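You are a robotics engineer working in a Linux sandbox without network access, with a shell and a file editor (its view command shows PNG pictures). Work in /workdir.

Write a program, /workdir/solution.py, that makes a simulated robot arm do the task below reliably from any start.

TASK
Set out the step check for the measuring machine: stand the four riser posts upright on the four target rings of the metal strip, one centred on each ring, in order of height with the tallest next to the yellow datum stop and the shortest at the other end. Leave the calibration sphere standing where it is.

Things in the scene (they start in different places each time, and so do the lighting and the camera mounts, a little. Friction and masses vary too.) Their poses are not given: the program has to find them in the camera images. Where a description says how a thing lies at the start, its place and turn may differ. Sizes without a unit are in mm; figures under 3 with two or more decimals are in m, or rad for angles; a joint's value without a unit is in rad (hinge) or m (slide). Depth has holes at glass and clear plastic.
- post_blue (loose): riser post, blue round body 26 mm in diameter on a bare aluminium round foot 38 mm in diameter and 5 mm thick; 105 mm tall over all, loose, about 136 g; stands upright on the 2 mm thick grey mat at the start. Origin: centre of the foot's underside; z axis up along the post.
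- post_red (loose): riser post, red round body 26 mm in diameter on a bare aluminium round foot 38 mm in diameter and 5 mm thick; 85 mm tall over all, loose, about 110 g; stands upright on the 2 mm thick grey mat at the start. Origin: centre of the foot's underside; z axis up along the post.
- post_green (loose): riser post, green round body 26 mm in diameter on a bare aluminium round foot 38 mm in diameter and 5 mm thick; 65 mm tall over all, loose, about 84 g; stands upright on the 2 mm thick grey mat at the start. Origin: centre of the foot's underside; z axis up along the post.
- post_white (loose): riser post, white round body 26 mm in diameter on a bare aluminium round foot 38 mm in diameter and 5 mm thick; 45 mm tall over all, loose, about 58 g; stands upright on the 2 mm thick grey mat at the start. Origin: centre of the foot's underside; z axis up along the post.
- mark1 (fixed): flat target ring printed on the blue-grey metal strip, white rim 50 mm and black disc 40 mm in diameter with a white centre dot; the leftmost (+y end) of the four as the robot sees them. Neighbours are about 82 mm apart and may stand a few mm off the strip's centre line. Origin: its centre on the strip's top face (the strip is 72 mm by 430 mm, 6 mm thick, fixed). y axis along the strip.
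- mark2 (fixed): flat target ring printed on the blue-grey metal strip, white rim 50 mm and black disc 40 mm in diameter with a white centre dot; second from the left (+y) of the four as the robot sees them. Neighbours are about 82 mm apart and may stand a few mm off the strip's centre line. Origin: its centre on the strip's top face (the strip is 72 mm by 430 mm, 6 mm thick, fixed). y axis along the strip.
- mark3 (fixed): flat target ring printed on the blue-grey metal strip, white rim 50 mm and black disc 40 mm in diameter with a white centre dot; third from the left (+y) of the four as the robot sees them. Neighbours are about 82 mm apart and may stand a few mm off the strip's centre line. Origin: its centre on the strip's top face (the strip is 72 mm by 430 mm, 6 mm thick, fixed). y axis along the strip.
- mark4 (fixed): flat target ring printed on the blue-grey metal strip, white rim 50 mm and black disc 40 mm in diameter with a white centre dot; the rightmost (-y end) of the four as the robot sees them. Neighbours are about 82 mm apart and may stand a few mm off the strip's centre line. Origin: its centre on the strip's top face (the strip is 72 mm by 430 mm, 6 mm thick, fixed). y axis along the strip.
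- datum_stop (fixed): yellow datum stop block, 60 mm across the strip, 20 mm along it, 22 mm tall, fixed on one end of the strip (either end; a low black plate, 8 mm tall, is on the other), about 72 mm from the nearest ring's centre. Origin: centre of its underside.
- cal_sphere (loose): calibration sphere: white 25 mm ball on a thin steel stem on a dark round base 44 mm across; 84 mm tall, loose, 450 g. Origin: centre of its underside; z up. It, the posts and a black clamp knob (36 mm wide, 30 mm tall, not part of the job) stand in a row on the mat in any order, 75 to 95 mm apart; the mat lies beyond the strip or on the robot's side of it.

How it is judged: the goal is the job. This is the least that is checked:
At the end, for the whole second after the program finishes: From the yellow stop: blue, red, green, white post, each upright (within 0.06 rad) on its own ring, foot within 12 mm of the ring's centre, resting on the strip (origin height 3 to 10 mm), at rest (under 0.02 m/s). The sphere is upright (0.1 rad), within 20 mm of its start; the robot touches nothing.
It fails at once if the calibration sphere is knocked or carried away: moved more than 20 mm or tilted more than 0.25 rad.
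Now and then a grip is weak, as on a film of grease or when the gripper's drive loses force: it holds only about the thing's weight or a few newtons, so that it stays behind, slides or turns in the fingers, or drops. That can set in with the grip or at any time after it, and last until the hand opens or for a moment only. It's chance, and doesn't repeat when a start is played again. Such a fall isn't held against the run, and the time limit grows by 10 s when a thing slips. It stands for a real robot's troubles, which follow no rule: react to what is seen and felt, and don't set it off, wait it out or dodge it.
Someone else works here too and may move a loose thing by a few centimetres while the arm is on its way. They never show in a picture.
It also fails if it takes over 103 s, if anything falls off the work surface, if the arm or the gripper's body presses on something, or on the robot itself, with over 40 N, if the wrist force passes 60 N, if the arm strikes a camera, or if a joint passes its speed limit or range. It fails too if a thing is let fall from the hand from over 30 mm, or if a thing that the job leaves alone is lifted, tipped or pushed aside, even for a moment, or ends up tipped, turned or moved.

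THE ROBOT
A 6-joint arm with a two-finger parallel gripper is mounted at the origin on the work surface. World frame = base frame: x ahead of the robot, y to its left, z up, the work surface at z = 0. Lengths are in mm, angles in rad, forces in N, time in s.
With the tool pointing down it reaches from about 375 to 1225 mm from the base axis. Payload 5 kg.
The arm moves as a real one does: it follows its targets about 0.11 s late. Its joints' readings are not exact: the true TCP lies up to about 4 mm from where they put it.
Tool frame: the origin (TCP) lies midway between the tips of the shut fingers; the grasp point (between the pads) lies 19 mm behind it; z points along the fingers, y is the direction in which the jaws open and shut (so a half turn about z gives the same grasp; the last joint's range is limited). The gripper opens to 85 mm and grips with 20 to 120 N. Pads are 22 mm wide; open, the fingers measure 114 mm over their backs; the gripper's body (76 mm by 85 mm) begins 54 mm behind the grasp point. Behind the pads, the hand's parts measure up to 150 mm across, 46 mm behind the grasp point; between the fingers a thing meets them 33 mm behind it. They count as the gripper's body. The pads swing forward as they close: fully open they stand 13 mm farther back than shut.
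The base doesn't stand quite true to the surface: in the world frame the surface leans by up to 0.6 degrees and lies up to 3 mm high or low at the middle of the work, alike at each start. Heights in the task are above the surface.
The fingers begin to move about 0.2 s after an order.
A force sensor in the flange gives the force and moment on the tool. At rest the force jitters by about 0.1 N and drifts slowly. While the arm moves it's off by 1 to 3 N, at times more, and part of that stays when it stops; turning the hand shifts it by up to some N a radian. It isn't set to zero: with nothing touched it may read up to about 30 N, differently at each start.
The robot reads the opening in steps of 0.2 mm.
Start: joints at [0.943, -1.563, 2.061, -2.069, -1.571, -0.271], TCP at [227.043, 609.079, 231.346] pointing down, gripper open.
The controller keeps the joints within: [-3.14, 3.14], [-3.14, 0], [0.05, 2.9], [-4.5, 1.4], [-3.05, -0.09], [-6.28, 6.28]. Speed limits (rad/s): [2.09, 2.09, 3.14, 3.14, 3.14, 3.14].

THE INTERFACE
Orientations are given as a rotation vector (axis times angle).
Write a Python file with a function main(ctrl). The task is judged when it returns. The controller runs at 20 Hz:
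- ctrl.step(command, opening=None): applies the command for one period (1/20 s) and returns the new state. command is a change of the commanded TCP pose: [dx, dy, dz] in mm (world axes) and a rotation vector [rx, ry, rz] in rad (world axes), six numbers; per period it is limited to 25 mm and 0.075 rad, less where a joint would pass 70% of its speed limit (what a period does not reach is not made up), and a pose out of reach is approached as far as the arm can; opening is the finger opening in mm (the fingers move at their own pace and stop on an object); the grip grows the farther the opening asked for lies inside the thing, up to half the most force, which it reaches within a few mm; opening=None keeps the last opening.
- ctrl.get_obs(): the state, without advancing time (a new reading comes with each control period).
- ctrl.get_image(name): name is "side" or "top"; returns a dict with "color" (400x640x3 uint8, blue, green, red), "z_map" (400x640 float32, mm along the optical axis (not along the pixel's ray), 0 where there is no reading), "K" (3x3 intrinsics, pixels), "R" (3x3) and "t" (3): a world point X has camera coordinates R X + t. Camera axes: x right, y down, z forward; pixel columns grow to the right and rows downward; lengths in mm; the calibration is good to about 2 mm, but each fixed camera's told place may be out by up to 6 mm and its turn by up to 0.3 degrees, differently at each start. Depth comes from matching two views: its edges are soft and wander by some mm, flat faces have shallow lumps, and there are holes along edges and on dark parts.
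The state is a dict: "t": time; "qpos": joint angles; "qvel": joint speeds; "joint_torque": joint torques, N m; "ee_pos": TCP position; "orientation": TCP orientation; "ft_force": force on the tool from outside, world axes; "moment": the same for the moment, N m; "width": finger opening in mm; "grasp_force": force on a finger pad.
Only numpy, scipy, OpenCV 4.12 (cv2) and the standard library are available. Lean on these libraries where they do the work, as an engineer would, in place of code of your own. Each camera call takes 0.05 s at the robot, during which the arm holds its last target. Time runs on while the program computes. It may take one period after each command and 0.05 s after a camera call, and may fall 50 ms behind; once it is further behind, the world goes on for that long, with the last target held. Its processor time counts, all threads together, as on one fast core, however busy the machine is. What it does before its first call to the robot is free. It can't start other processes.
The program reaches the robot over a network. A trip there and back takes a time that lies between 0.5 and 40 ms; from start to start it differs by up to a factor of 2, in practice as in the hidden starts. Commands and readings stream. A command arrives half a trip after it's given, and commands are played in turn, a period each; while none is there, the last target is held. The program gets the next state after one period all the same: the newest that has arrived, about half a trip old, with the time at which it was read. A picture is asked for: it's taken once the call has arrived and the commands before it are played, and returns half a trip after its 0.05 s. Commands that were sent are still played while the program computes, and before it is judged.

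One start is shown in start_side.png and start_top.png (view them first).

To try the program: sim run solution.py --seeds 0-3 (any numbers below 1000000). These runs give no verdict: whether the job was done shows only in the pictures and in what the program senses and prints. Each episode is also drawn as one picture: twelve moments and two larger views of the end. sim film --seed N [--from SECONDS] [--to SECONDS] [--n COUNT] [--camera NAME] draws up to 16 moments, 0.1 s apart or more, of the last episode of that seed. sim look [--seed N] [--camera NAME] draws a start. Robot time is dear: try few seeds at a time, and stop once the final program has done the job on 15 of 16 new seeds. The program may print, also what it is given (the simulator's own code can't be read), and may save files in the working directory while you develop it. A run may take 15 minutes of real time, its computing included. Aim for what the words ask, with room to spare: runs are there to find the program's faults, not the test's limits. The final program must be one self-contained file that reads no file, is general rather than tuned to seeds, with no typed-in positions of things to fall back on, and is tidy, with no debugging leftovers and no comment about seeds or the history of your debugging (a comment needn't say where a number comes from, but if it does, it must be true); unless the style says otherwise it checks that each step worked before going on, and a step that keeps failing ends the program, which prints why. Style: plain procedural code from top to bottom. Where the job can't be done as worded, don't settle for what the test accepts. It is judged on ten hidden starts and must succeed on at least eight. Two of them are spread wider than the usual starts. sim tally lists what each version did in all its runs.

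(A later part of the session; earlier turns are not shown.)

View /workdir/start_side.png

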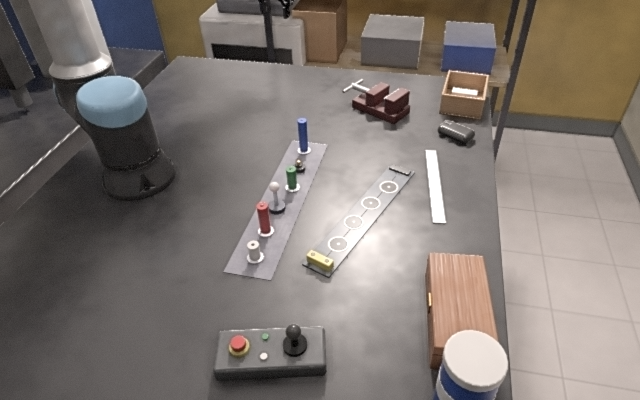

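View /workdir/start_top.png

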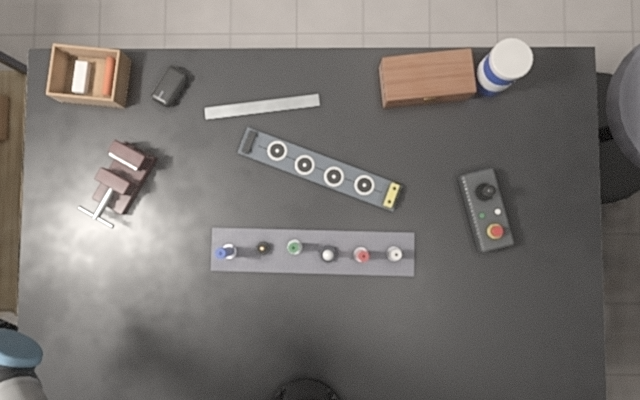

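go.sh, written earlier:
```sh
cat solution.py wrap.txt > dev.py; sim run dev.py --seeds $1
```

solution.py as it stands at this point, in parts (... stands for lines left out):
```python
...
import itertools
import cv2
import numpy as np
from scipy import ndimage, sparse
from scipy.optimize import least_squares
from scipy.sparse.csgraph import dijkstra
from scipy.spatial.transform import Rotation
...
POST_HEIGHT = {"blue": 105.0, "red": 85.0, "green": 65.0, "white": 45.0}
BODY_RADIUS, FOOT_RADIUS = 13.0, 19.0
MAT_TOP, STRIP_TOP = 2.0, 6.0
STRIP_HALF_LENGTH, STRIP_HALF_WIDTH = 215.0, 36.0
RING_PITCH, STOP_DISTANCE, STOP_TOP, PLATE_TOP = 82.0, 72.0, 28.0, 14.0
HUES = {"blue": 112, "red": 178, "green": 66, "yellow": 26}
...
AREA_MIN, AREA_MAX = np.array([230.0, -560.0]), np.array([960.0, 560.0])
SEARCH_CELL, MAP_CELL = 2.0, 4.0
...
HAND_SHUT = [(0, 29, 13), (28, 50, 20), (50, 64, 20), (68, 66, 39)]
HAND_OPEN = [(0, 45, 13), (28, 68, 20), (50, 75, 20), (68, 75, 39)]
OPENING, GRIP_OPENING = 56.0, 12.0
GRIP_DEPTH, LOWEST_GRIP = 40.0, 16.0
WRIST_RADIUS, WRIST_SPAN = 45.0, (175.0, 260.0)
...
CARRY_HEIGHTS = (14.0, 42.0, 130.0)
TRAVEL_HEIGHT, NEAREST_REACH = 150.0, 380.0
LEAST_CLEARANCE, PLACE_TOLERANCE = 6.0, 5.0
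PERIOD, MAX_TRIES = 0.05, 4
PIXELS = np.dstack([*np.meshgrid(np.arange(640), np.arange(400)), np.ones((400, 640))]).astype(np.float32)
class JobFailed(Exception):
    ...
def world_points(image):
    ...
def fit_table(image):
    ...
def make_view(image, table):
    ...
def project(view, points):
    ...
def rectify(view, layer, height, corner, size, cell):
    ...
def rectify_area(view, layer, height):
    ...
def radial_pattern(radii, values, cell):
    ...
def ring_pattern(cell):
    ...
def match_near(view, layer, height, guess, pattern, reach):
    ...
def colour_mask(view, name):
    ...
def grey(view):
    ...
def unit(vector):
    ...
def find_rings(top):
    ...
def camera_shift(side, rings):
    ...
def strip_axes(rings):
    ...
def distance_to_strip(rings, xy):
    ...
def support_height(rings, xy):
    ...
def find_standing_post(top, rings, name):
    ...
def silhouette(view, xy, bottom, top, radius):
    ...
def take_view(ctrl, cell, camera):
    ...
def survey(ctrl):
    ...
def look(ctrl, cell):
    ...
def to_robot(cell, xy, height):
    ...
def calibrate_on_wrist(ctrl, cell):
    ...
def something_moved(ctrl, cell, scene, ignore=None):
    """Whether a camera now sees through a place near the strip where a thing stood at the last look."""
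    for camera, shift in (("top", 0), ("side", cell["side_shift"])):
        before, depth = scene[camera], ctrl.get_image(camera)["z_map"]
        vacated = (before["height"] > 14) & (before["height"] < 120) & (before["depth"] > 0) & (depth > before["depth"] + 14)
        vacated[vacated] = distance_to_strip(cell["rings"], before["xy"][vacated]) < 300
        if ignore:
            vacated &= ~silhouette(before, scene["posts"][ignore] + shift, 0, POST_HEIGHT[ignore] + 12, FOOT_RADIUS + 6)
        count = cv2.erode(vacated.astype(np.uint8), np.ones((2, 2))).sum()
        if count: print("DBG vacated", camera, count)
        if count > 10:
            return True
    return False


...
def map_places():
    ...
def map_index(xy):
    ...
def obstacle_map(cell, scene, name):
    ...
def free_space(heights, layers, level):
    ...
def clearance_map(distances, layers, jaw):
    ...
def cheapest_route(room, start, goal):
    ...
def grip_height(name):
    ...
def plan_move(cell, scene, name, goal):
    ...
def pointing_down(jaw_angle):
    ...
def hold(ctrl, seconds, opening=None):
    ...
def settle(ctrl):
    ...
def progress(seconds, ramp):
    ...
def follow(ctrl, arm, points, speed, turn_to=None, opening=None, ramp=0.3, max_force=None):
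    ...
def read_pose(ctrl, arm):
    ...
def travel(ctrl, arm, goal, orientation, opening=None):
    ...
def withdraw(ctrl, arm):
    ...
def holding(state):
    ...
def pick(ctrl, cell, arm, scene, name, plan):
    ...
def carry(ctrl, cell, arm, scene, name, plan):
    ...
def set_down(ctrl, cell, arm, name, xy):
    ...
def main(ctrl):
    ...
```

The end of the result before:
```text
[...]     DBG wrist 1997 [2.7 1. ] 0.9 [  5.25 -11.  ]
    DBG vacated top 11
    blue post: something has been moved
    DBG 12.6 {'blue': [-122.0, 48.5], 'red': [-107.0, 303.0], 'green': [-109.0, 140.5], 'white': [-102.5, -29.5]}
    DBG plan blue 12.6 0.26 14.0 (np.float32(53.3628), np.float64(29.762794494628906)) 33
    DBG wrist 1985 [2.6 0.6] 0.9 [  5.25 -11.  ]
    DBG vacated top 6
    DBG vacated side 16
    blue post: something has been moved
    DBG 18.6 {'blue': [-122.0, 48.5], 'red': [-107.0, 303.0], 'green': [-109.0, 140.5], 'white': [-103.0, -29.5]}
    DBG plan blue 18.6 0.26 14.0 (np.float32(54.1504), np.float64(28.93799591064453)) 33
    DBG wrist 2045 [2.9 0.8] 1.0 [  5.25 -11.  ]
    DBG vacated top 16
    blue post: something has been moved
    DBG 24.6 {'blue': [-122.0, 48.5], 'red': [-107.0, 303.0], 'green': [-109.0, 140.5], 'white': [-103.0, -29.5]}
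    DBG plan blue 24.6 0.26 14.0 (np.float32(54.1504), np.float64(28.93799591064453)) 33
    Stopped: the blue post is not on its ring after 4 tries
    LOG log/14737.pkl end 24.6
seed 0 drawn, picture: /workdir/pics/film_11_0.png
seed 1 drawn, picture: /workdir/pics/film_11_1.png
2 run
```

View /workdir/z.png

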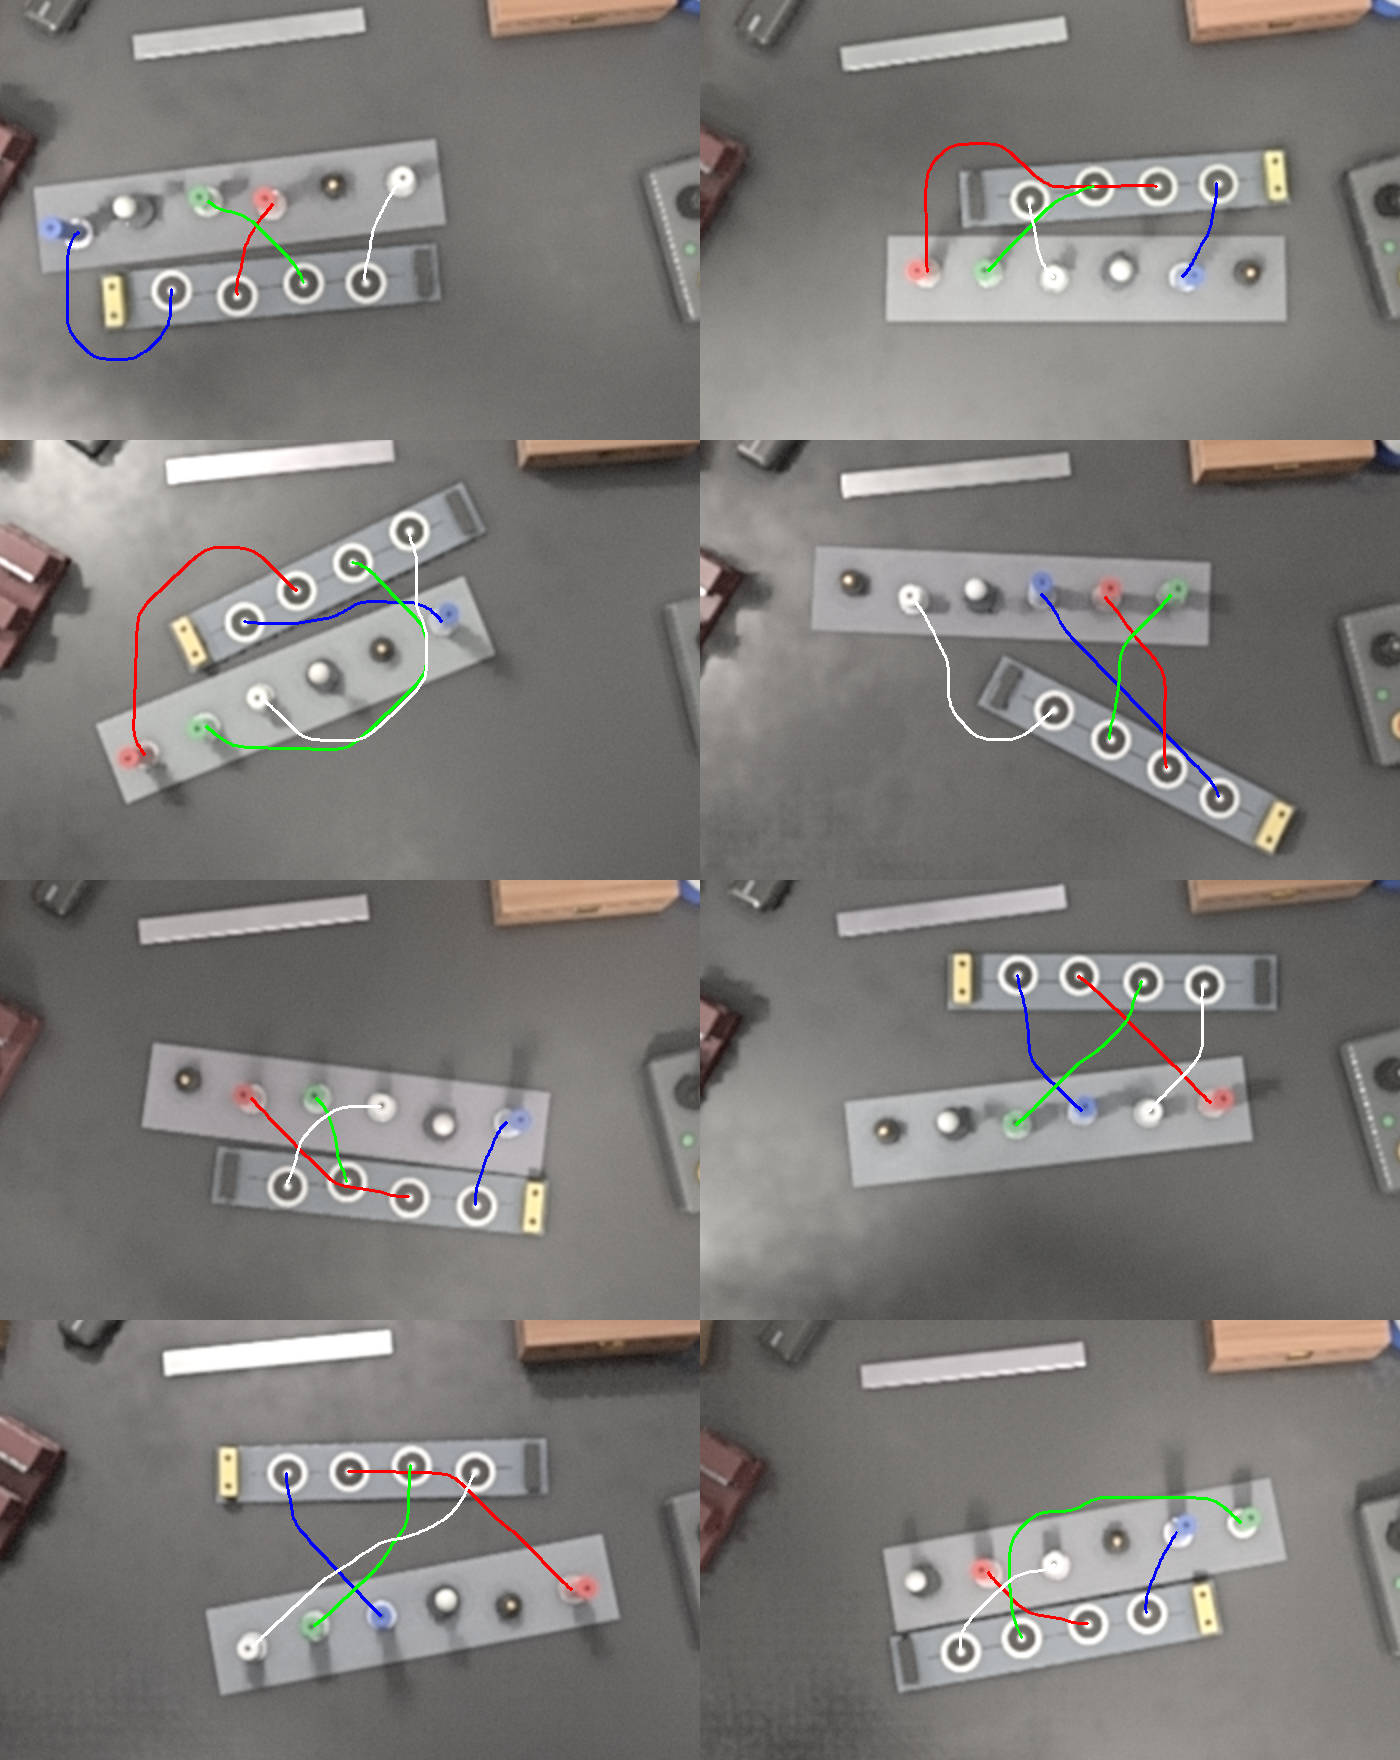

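```bash
cd /workdir; ls -la log; cat > t5.py <<'E'
from solution import *
import pickle,sys
st,im=pickle.load(open('log/14737.pkl','rb'))
tab={n:fit_table(i) for n,o,i in im[:2]}; rings=find_rings(make_view(im[0][2],tab['top']))
ref={}
for n,o,i in im[2:]:
    if o['ee_pos'][1]>600: ref[n]=make_view(i,tab[n]); continue
    b=ref[n]; out=[]
    for k,thr in((1,14),(3,8),(3,12)):
      for d in (i['z_map'], None):
        if d is None: d=np.roll(i['z_map'],8,axis=1)
        far=cv2.dilate(np.where(b['depth']>0,b['depth'],1e4).astype('f4'),np.ones((k,k)))
        v=(b['height']>14)&(b['height']<120)&(d>far+thr)
        v[v]=distance_to_strip(rings,b['xy'][v])<300
        s=cv2.connectedComponentsWithStats(v.astype('u1'))[2][1:,4]
        out.append(np.sort(s)[::-1][:(9 if len(out)%2 else 2)].tolist())
    print(n,out[0],out[2],out[4],out[3])
E
python3 t5.py
```

View /workdir/pics/film_11_0.png

```text
total 104320
drwxr-xr-x 2 agent agent     4096 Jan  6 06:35 .
drwxr-xr-x 5 agent agent     4096 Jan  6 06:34 ..
-rw-r--r-- 1 agent agent 39705555 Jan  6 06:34 14737.pkl
-rw-r--r-- 1 agent agent 67108864 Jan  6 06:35 36135.pkl
side [24, 19] [] [] [1459, 369, 282, 242, 180, 106, 96, 83, 79]
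top [16, 10] [1] [] [694, 459, 296, 122, 94, 84, 78, 78, 71]
side [31, 21] [] [] [1468, 384, 284, 241, 189, 106, 103, 82, 81]
side [23, 8] [] [] [1208, 399, 287, 233, 231, 151, 126, 103, 87]
top [27, 6] [3] [] [660, 479, 303, 124, 93, 92, 62, 52, 44]
side [28, 25] [] [] [1178, 370, 270, 267, 265, 121, 115, 108, 91]
top [15, 13] [] [] [688, 460, 346, 119, 104, 81, 69, 66, 53]
side [35, 10] [] [] [1182, 372, 272, 255, 253, 128, 118, 106, 82]
side [37, 23] [] [] [1177, 366, 259, 255, 247, 144, 104, 91, 85]
top [33, 17] [1] [] [634, 434, 332, 115, 88, 87, 76, 66, 56]
```

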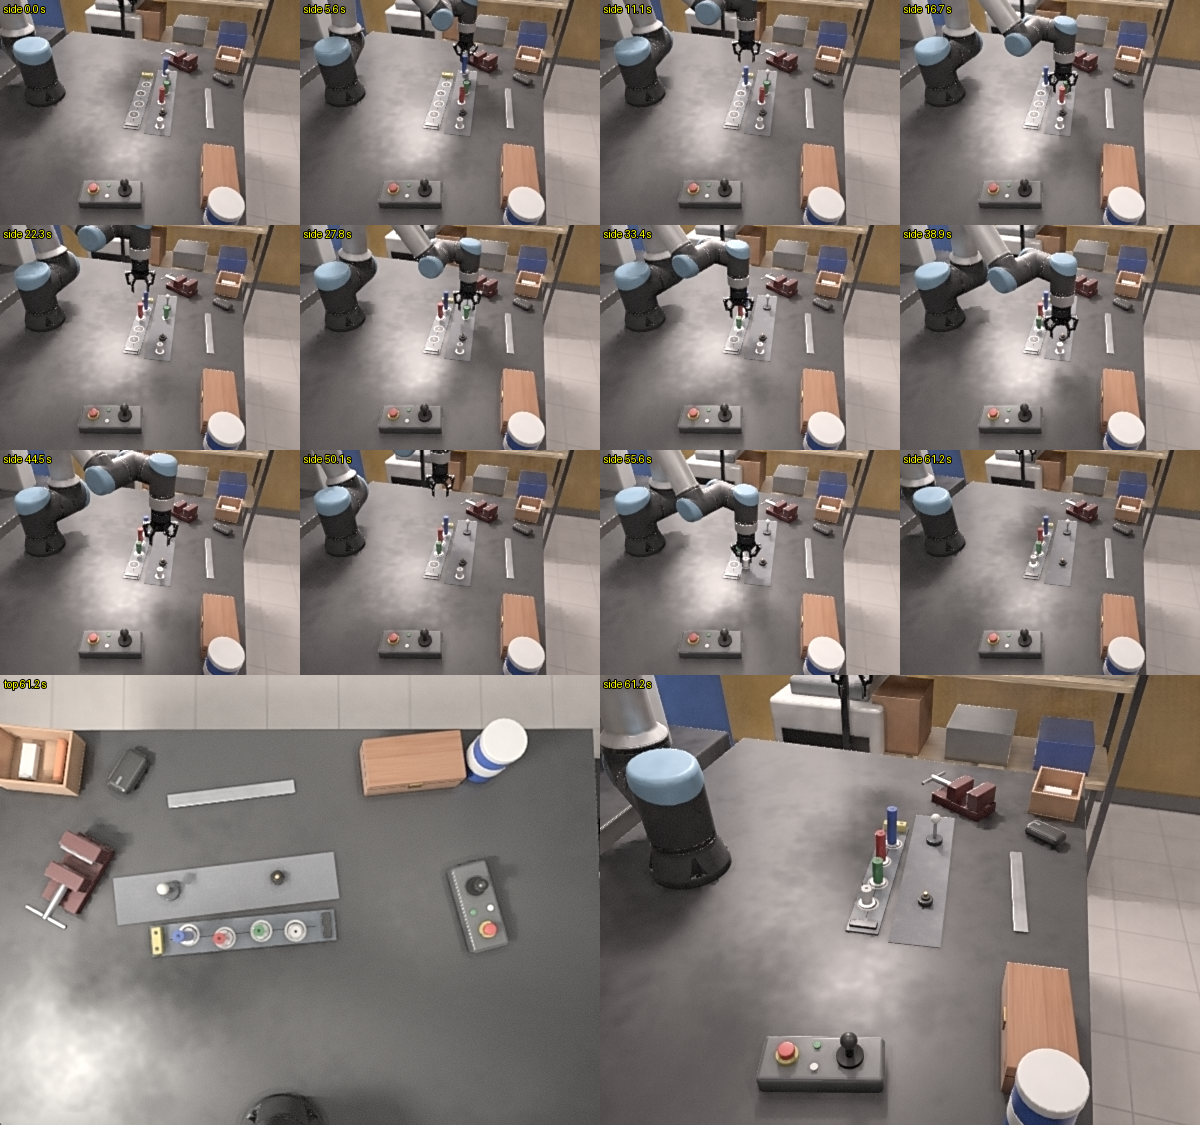

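```bash
cd /workdir; rm log/*; python3 - <<'E'
s=open('solution.py').read()
s=s.replace('''        vacated = (before["height"] > 14) & (before["height"] < 120) & (before["depth"] > 0) & (depth > before["depth"] + 14)
''','''        farthest = cv2.dilate(np.where(before["depth"] > 0, before["depth"], np.float32(1e4)), np.ones((3, 3)))
        vacated = (before["height"] > 14) & (before["height"] < 120) & (depth > farthest + 8)
''').replace('''        count = cv2.erode(vacated.astype(np.uint8), np.ones((2, 2))).sum()
        if count: print("DBG vacated", camera, count)
        if count > 10:''','''        count = cv2.connectedComponentsWithStats(vacated.astype(np.uint8))[2][1:, cv2.CC_STAT_AREA].max(initial=0)
        if count > 4: print("DBG vacated", camera, count, round(ctrl.get_obs()["t"],1))
        if count > 12:''')
open('solution.py','w').write(s)
w=open('wrap.txt').read()
w=w.replace("_pk.dump((L.st,L.im),open(k,'wb'))","""_pk.dump(L.st,open(k,'wb'))
        for j in range(0,len(L.im),25): _pk.dump(L.im[j:j+25],open(k+'.%03d'%j,'wb'))""")
open('wrap.txt','w').write(w)
E
df -h . | tail -1; python3 -c "import matplotlib; print(1)"; sh go.sh 0-5
```

```text
/dev/vda        252G  1.9G   80G   3% /
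seed 0: ran (49.96 s, 1.88 s of it while the program computed)
  peaks (forces smoothed over 0.04 s; joint_speed as a share of its limit): {'wrist_N': 23.95, 'joint_speed': 0.52}
  printed:
    DBG 0.6 {'blue': [74.5, 120.5], 'red': [116.0, -44.5], 'green': [105.0, 122.0], 'white': [129.0, -46.5]}
    DBG plan blue 0.6 0.26 14.0 (np.float32(48.51319), np.float64(24.15039825439453)) 80
    DBG wrist 843 [-0.2 -3.3] 1.7 [-6.  -4.5]
    DBG down False 0.05526132376850512
    DBG 12.8 {'blue': [-1.0, 0.0], 'red': [116.5, -44.5], 'green': [105.0, 122.0], 'white': [129.5, -46.5]}
    DBG plan red 12.9 0.26 14.0 (np.float32(27.3628), np.float64(30.15039825439453)) 32
    DBG wrist 1417 [-1.1 -2. ] 1.3 [-6.  -4.5]
    DBG down False -0.2916242585903035
    DBG 24.2 {'blue': [-1.0, 0.0], 'red': [-1.0, 0.0], 'green': [105.0, 122.5], 'white': [129.0, -46.5]}
    DBG plan green 24.3 0.26 14.0 (np.float32(32.937996), np.float64(23.93799591064453)) 37
    DBG wrist 1294 [-1.3 -2.8] 1.4 [-6.  -4.5]
    DBG down False 0.04951529841891755
    DBG 36.2 {'blue': [-1.0, 0.0], 'red': [-1.0, 0.0], 'green': [-0.5, 0.0], 'white': [129.5, -46.5]}
    DBG plan white 36.2 0.26 14.0 (np.float32(41.51319), np.float64(28.93799591064453)) 35
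    DBG wrist 1813 [ 0.1 -1.1] 1.1 [-6.  -4.5]
    DBG down False -0.3503508931704893
    DBG 48.6 {'blue': [-1.5, 0.0], 'red': [-1.0, 0.0], 'green': [-0.5, 0.0], 'white': [-2.0, -0.5]}
    All four posts stand on their rings.
    LOG log/36135.pkl end 48.6
seed 1: ran (53.18 s, 1.72 s of it while the program computed)
  peaks (forces smoothed over 0.04 s; joint_speed as a share of its limit): {'wrist_N': 16.96, 'joint_speed': 0.52}
  printed:
    DBG 0.6 {'blue': [-121.5, 48.5], 'red': [-107.0, 303.0], 'green': [-109.5, 140.0], 'white': [-103.0, -29.5]}
    DBG plan blue 0.6 0.26 14.0 (np.float32(54.1504), np.float64(28.93799591064453)) 33
    DBG wrist 1970 [3.1 0.7] 1.0 [  5.25 -11.  ]
    DBG vacated side 10 5.1
    DBG down False 0.7976651525583947
    DBG 13.1 {'blue': [-1.0, 0.0], 'red': [-107.0, 303.0], 'green': [-109.0, 140.5], 'white': [-103.0, -29.5]}
    DBG plan red 13.2 0.26 14.0 (np.float32(25.725594), np.float64(24.15039825439453)) 113
    DBG wrist 1359 [ 0.7 -1.2] 1.4 [  5.25 -11.  ]
    DBG down False 1.3845347163531798
    DBG 27.7 {'blue': [-1.0, 0.0], 'red': [0.5, 1.0], 'green': [-109.0, 140.5], 'white': [-103.0, -29.5]}
    DBG plan green 27.8 0.26 14.0 (np.float32(28.937988), np.float64(28.987594604492188)) 38
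    DBG wrist 1423 [ 2.  -0.5] 1.3 [  5.25 -11.  ]
    DBG down False 1.0524798357114875
    DBG 40.0 {'blue': [-1.0, 0.0], 'red': [0.5, 1.0], 'green': [-2.0, 0.0], 'white': [-103.0, -29.5]}
    DBG plan white 40.0 0.26 14.0 (np.float32(31.300789), np.float64(37.0)) 29
    DBG wrist 1618 [ 1.7 -0.2] 1.2 [  5.25 -11.  ]
    DBG vacated side 10 47.0
    DBG down False 0.6601000055716426
    DBG 51.8 {'blue': [-1.0, 0.0], 'red': [0.5, 1.0], 'green': [-1.5, 0.0], 'white': [-1.5, -1.0]}
    All four posts stand on their rings.
    LOG log/14737.pkl end 51.8
seed 2: ran (56.09 s, 1.77 s of it while the program computed)
  peaks (forces smoothed over 0.04 s; joint_speed as a share of its limit): {'wrist_N': 23.21, 'joint_speed': 0.55}
  printed:
    DBG 0.6 {'blue': [262.0, 234.5], 'red': [222.5, 82.0], 'green': [190.0, -78.0], 'white': [141.0, 185.0]}
    DBG plan blue 0.7 0.26 14.0 (np.float32(47.11319), np.float64(28.93799591064453)) 69
    DBG wrist 1645 [1.3 6.7] 1.2 [-2.5  5. ]
    DBG down False 1.378395229910808
    DBG 14.6 {'blue': [2.5, 0.0], 'red': [222.5, 82.0], 'green': [190.0, -78.0], 'white': [141.0, 185.0]}
    DBG plan red 14.7 0.0 14.0 (np.float32(21.0), np.float64(30.162796020507812)) 58
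    DBG wrist 1821 [2.7 7.8] 1.1 [-2.5  5. ]
    DBG down True -7.0
    DBG 28.4 {'blue': [2.5, 0.0], 'red': [0.0, 0.0], 'green': [190.0, -78.0], 'white': [141.0, 185.0]}
    DBG plan green 28.5 0.0 14.0 (np.float32(25.0), np.float64(39.93799591064453)) 50
    DBG wrist 2006 [2.9 7.5] 0.9 [-2.5  5. ]
    DBG down False 0.5582801956482655
    DBG 41.5 {'blue': [2.5, 0.0], 'red': [0.0, 0.0], 'green': [0.0, 0.5], 'white': [141.0, 185.0]}
    DBG plan white 41.6 0.26 14.0 (np.float32(24.562798), np.float64(24.93799591064453)) 72
    DBG wrist 1366 [-0.3  7.6] 1.3 [-2.5  5. ]
    DBG down False 0.8516572645764491
    DBG 54.7 {'blue': [2.0, 0.0], 'red': [0.0, 0.0], 'green': [0.0, 0.0], 'white': [3.0, 0.5]}
    All four posts stand on their rings.
    LOG log/47126.pkl end 54.7
seed 3: ran (58.83 s, 1.72 s of it while the program computed)
  peaks (forces smoothed over 0.04 s; joint_speed as a share of its limit): {'wrist_N': 15.75, 'joint_speed': 0.48}
  printed:
    DBG 0.6 {'blue': [6.0, -260.5], 'red': [-220.5, 193.5], 'green': [-221.0, 187.0], 'white': [-225.0, 189.5]}
    DBG plan blue 0.6 0.26 14.0 (np.float32(77.30079), np.float64(25.0)) 68
    DBG wrist 2023 [1.8 4.1] 1.0 [1.5  4.25]
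    DBG down False 1.3159850106351882
    DBG 13.3 {'blue': [-1.0, 0.5], 'red': [-220.5, 193.5], 'green': [-221.0, 187.0], 'white': [-224.5, 189.5]}
    DBG plan red 13.4 0.52 14.0 (np.float32(26.513191), np.float64(24.0)) 101
    DBG wrist 986 [2.2 2.3] 1.5 [1.5  4.25]
    DBG vacated side 8 22.6
    DBG down False -0.4548000465714068
    DBG 27.2 {'blue': [-1.0, 0.5], 'red': [0.5, -2.0], 'green': [-221.0, 187.0], 'white': [-224.5, 189.5]}
    DBG plan green 27.2 0.26 14.0 (np.float32(26.513191), np.float64(23.93799591064453)) 115
    DBG wrist 1289 [1.1 3.1] 1.4 [1.5  4.25]
    DBG vacated side 5 32.5
    DBG down True -7.0
    DBG 42.6 {'blue': [-1.0, 0.5], 'red': [0.5, -1.5], 'green': [1.0, -0.5], 'white': [-224.5, 189.5]}
    DBG plan white 42.6 0.79 14.0 (np.float32(21.0), np.float64(23.15039825439453)) 108
    DBG wrist 1447 [0.9 3.7] 1.3 [1.5  4.25]
    DBG down False -0.17203267220181928
    DBG 57.5 {'blue': [-1.0, 0.5], 'red': [0.0, -1.5], 'green': [1.0, -0.5], 'white': [1.0, -0.5]}
    All four posts stand on their rings.
    LOG log/26300.pkl end 57.5
seed 4: ran (52.85 s, 1.23 s of it while the program computed)
  peaks (forces smoothed over 0.04 s; joint_speed as a share of its limit): {'wrist_N': 30.26, 'joint_speed': 0.55}
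  printed:
    DBG 0.5 {'blue': [106.0, -40.0], 'red': [65.0, 131.5], 'green': [154.5, -288.0], 'white': [115.0, -122.0]}
    DBG plan blue 0.6 0.26 14.0 (np.float32(58.93799), np.float64(24.15039825439453)) 29
    DBG wrist 1814 [-2.7 -1.3] 1.0 [ 0.25 -3.5 ]
    DBG down False -0.2793043900834249
    DBG 12.5 {'blue': [0.0, -0.5], 'red': [65.0, 132.0], 'green': [154.5, -288.0], 'white': [115.0, -122.0]}
    DBG plan red 12.5 0.26 14.0 (np.float32(25.725594), np.float64(32.15039825439453)) 36
    DBG wrist 1279 [-3.7 -3.1] 1.4 [ 0.25 -3.5 ]
    DBG down False 0.19587118717255692
    DBG 24.2 {'blue': [0.0, 0.0], 'red': [0.5, 0.0], 'green': [154.5, -288.0], 'white': [115.0, -122.0]}
    DBG plan green 24.2 0.26 14.0 (np.float32(38.51319), np.float64(24.93799591064453)) 112
    DBG wrist 2074 [-2.  -1.3] 1.0 [ 0.25 -3.5 ]
    DBG down False -0.8859148712226386
    DBG 39.3 {'blue': [0.0, 0.0], 'red': [0.5, 0.0], 'green': [-2.0, 0.0], 'white': [115.0, -122.0]}
    DBG plan white 39.4 -0.52 14.0 (np.float32(18.3628), np.float64(26.35039520263672)) 41
    DBG wrist 1466 [-4.  -2.4] 1.1 [ 0.25 -3.5 ]
    DBG down False -0.31332656259196057
    DBG 51.5 {'blue': [0.0, -0.5], 'red': [0.5, 0.0], 'green': [-2.0, 0.0], 'white': [-1.0, 1.0]}
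    All four posts stand on their rings.
    LOG log/26772.pkl end 51.5
seed 5: ran (62.78 s, 1.59 s of it while the program computed)
  peaks (forces smoothed over 0.04 s; joint_speed as a share of its limit): {'wrist_N': 51.91, 'joint_speed': 0.53}
  printed:
    DBG 0.6 {'blue': [-179.0, -81.5], 'red': [-169.0, -170.0], 'green': [-185.0, 166.5], 'white': [-167.5, 77.5]}
    DBG plan blue 0.6 0.26 14.0 (np.float32(59.725594), np.float64(34.58759307861328)) 48
    DBG wrist 1598 [-2.8  0.7] 1.2 [-1.  -0.5]
    blue post: it met something on the way
    DBG 11.5 {'blue': [-63.5, -12.0], 'red': [-169.0, -170.0], 'green': [-185.0, 167.0], 'white': [-167.5, 77.5]}
    DBG plan blue 11.5 0.26 14.0 (np.float32(78.15039), np.float64(41.0)) 19
    DBG wrist 1541 [-4.3  0.6] 1.1 [-1.  -0.5]
    DBG down False 2.261372915547227
    DBG 22.5 {'blue': [1.0, 0.0], 'red': [-169.0, -170.0], 'green': [-185.0, 166.5], 'white': [-167.5, 77.5]}
    DBG plan red 22.5 0.26 14.0 (np.float32(28.937996), np.float64(30.537994384765625)) 46
    DBG wrist 2064 [-2.   0.4] 0.9 [-1.  -0.5]
    DBG vacated top 16 28.4
    DBG down False 0.022916526926287872
    DBG 35.6 {'blue': [1.0, 0.0], 'red': [-0.5, -1.0], 'green': [-185.0, 167.0], 'white': [-167.5, 77.5]}
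    DBG plan green 35.7 0.0 14.0 (np.float32(29.0), np.float64(24.79999542236328)) 54
    DBG wrist 1430 [-4.3 -0.6] 1.3 [-1.  -0.5]
    DBG down False 0.8185518586311815
    DBG 48.9 {'blue': [1.0, 0.0], 'red': [-0.5, -1.0], 'green': [1.5, 0.0], 'white': [-167.5, 77.5]}
    DBG plan white 48.9 0.52 14.0 (np.float32(26.350395), np.float64(32.0)) 45
    DBG wrist 1841 [-2.8  0.7] 1.2 [-1.  -0.5]
    DBG 61.4 {'blue': [1.0, 0.0], 'red': [-0.5, -1.0], 'green': [1.5, 0.0], 'white': [1.0, -0.5]}
    All four posts stand on their rings.
    LOG log/28199.pkl end 61.4
seed 0 drawn, picture: /workdir/pics/film_17_0.png
seed 1 drawn, picture: /workdir/pics/film_17_1.png
seed 2 drawn, picture: /workdir/pics/film_17_2.png
seed 3 drawn, picture: /workdir/pics/film_17_3.png
seed 4 drawn, picture: /workdir/pics/film_17_4.png
seed 5 drawn, picture: /workdir/pics/film_17_5.png
6 run
Traceback (most recent call last):
  File "<string>", line 1, in <module>
    import matplotlib; print(1)
    ^^^^^^^^^^^^^^^^^
ModuleNotFoundError: No module named 'matplotlib'
```

```bash
cd /workdir; cat > pl.py <<'E'
import pickle,sys,cv2,numpy as np
# one panel per grip: force change (r,g,b = x,y,z), moment, z, width, grasp force
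P=[]
for k in sys.argv[1:]:
    st=pickle.load(open(f'log/{k}.pkl','rb')); O=[s[2] for s in st]
    g=[i for i in range(1,len(st)) if st[i][1]==12 and st[i-1][1]!=12]
    row=[]
    for i in g:
        S=O[i:i+170]; t=np.array([o['t'] for o in S]); t0=t[0]; t=t-t0
        im=np.full((260,480,3),255,'u1')
        def ln(v,c,y0,sc): cv2.polylines(im,[np.c_[t*55,np.clip(y0-np.array(v)*sc,0,259)].astype('i4')],False,c,1,cv2.LINE_AA)
        for y in range(10,180,15): cv2.line(im,(0,y),(480,y),(200,200,200) if y==100 else (240,240,240))
        F=np.array([o['ft_force'] for o in S]); F=F-F[0]
        for j,c in enumerate(((0,0,255),(0,160,0),(255,0,0))): ln(F[:,j],c,100,15)
        ln([o['grasp_force'] for o in S],(0,140,255),255,1)
        ln([o['width']-26 for o in S],(200,0,200),215,10)
        ln([o['ee_pos'][2]-S[0]['ee_pos'][2] for o in S],(0,0,0),250,2)
        cv2.putText(im,f'{k} t={t0:.1f}',(5,12),0,.45,(0,0,0)); cv2.rectangle(im,(0,0),(479,259),(0,0,0)); row.append(im)
    P+=row
while len(P)%4: P.append(P[0]*0)
cv2.imwrite('z.png',np.vstack([np.hstack(P[i:i+4]) for i in range(0,len(P),4)]))
E
python3 pl.py 36135 14737 47126 26300 26772 28199
```

View /workdir/z.png

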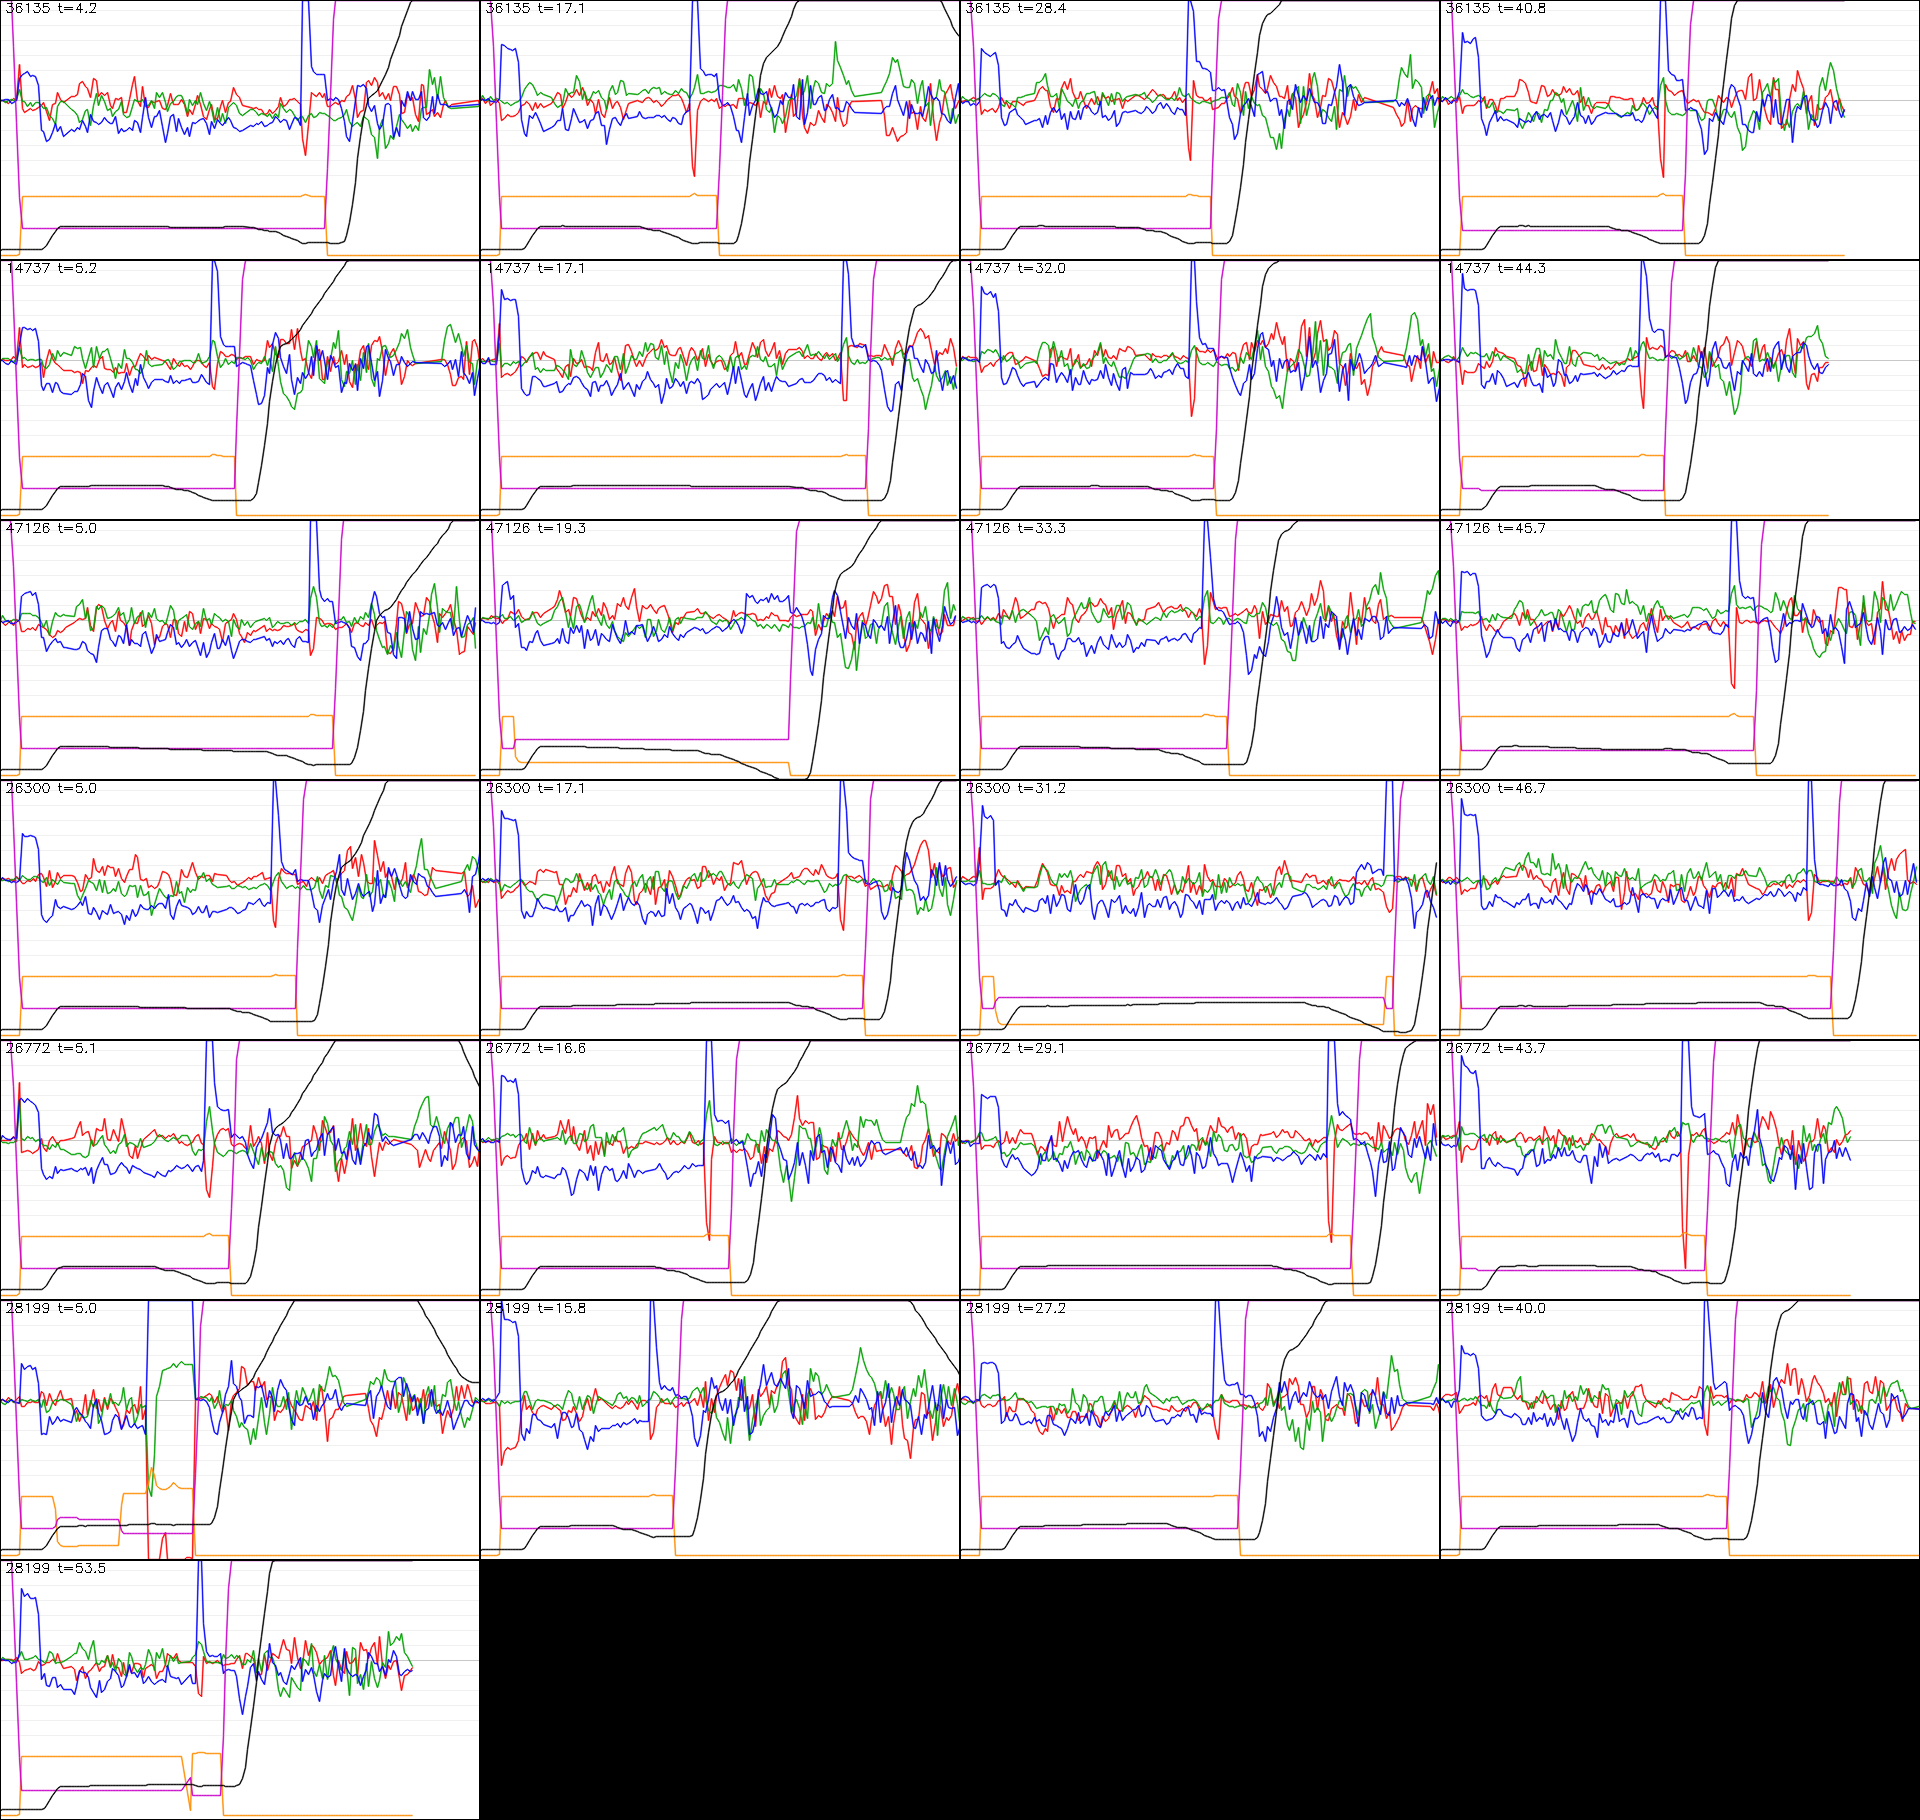

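```bash
cd /workdir; cat > t5.py <<'E'
from solution import *
import pickle,sys,glob
T=[]
for k in sys.argv[1:]:
  im=sum((pickle.load(open(f,'rb')) for f in sorted(glob.glob(f'log/{k}.pkl.*'))),[])
  tab={n:fit_table(i) for n,o,i in im[:2]}; rings=find_rings(make_view(im[0][2],tab['top']))
  ref={}
  for n,o,i in im[2:]:
    if o['ee_pos'][1]>600: ref[n]=make_view(i,tab[n]); continue
    b=ref[n]; d=i['z_map']
    far=cv2.dilate(np.where(b['depth']>0,b['depth'],1e4).astype('f4'),np.ones((3,3)))
    v=(b['height']>14)&(b['height']<120)&(d>far+8)
    v[v]=distance_to_strip(rings,b['xy'][v])<300
    _,_,s,c=cv2.connectedComponentsWithStats(v.astype('u1'))
    for a,cc in zip(s[1:,4],c[1:]):
        if 4<a<20 or (a>4 and o['width']>40):
            u=cc.round().astype(int); print(k,n,round(o['t'],1),a,b['xy'][u[1],u[0]].round(),b['height'][u[1],u[0]].round(),o['ee_pos'].round(),o['width'])
            col=i['color'].copy(); col[v]=(255,0,255); T.append(cv2.resize(cv2.getRectSubPix(col,(60,60),tuple(u.astype(float))),None,fx=4,fy=4,interpolation=0))
while len(T)%6: T.append(T[0]*0)
cv2.imwrite('z.png',np.vstack([np.hstack(T[i:i+6]) for i in range(0,len(T),6)]))
E
python3 t5.py 14737 26300 28199
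```

View /workdir/z.png

```text
14737 side 5.1 10 [ 893. -244.] 75.0 [ 472. -179.   67.] 55.944
14737 side 47.0 10 [ 787. -219.] 49.0 [578.  21.  31.] 24.42
26300 side 22.6 8 [470. 133.] 31.0 [618.  92.  59.] 24.642
26300 side 32.5 5 [ 861. -196.] 75.0 [436. 205.  37.] 25.752
28199 top 28.4 16 [ 815. -192.] 48.0 [ 533. -217.   62.] 24.642
```

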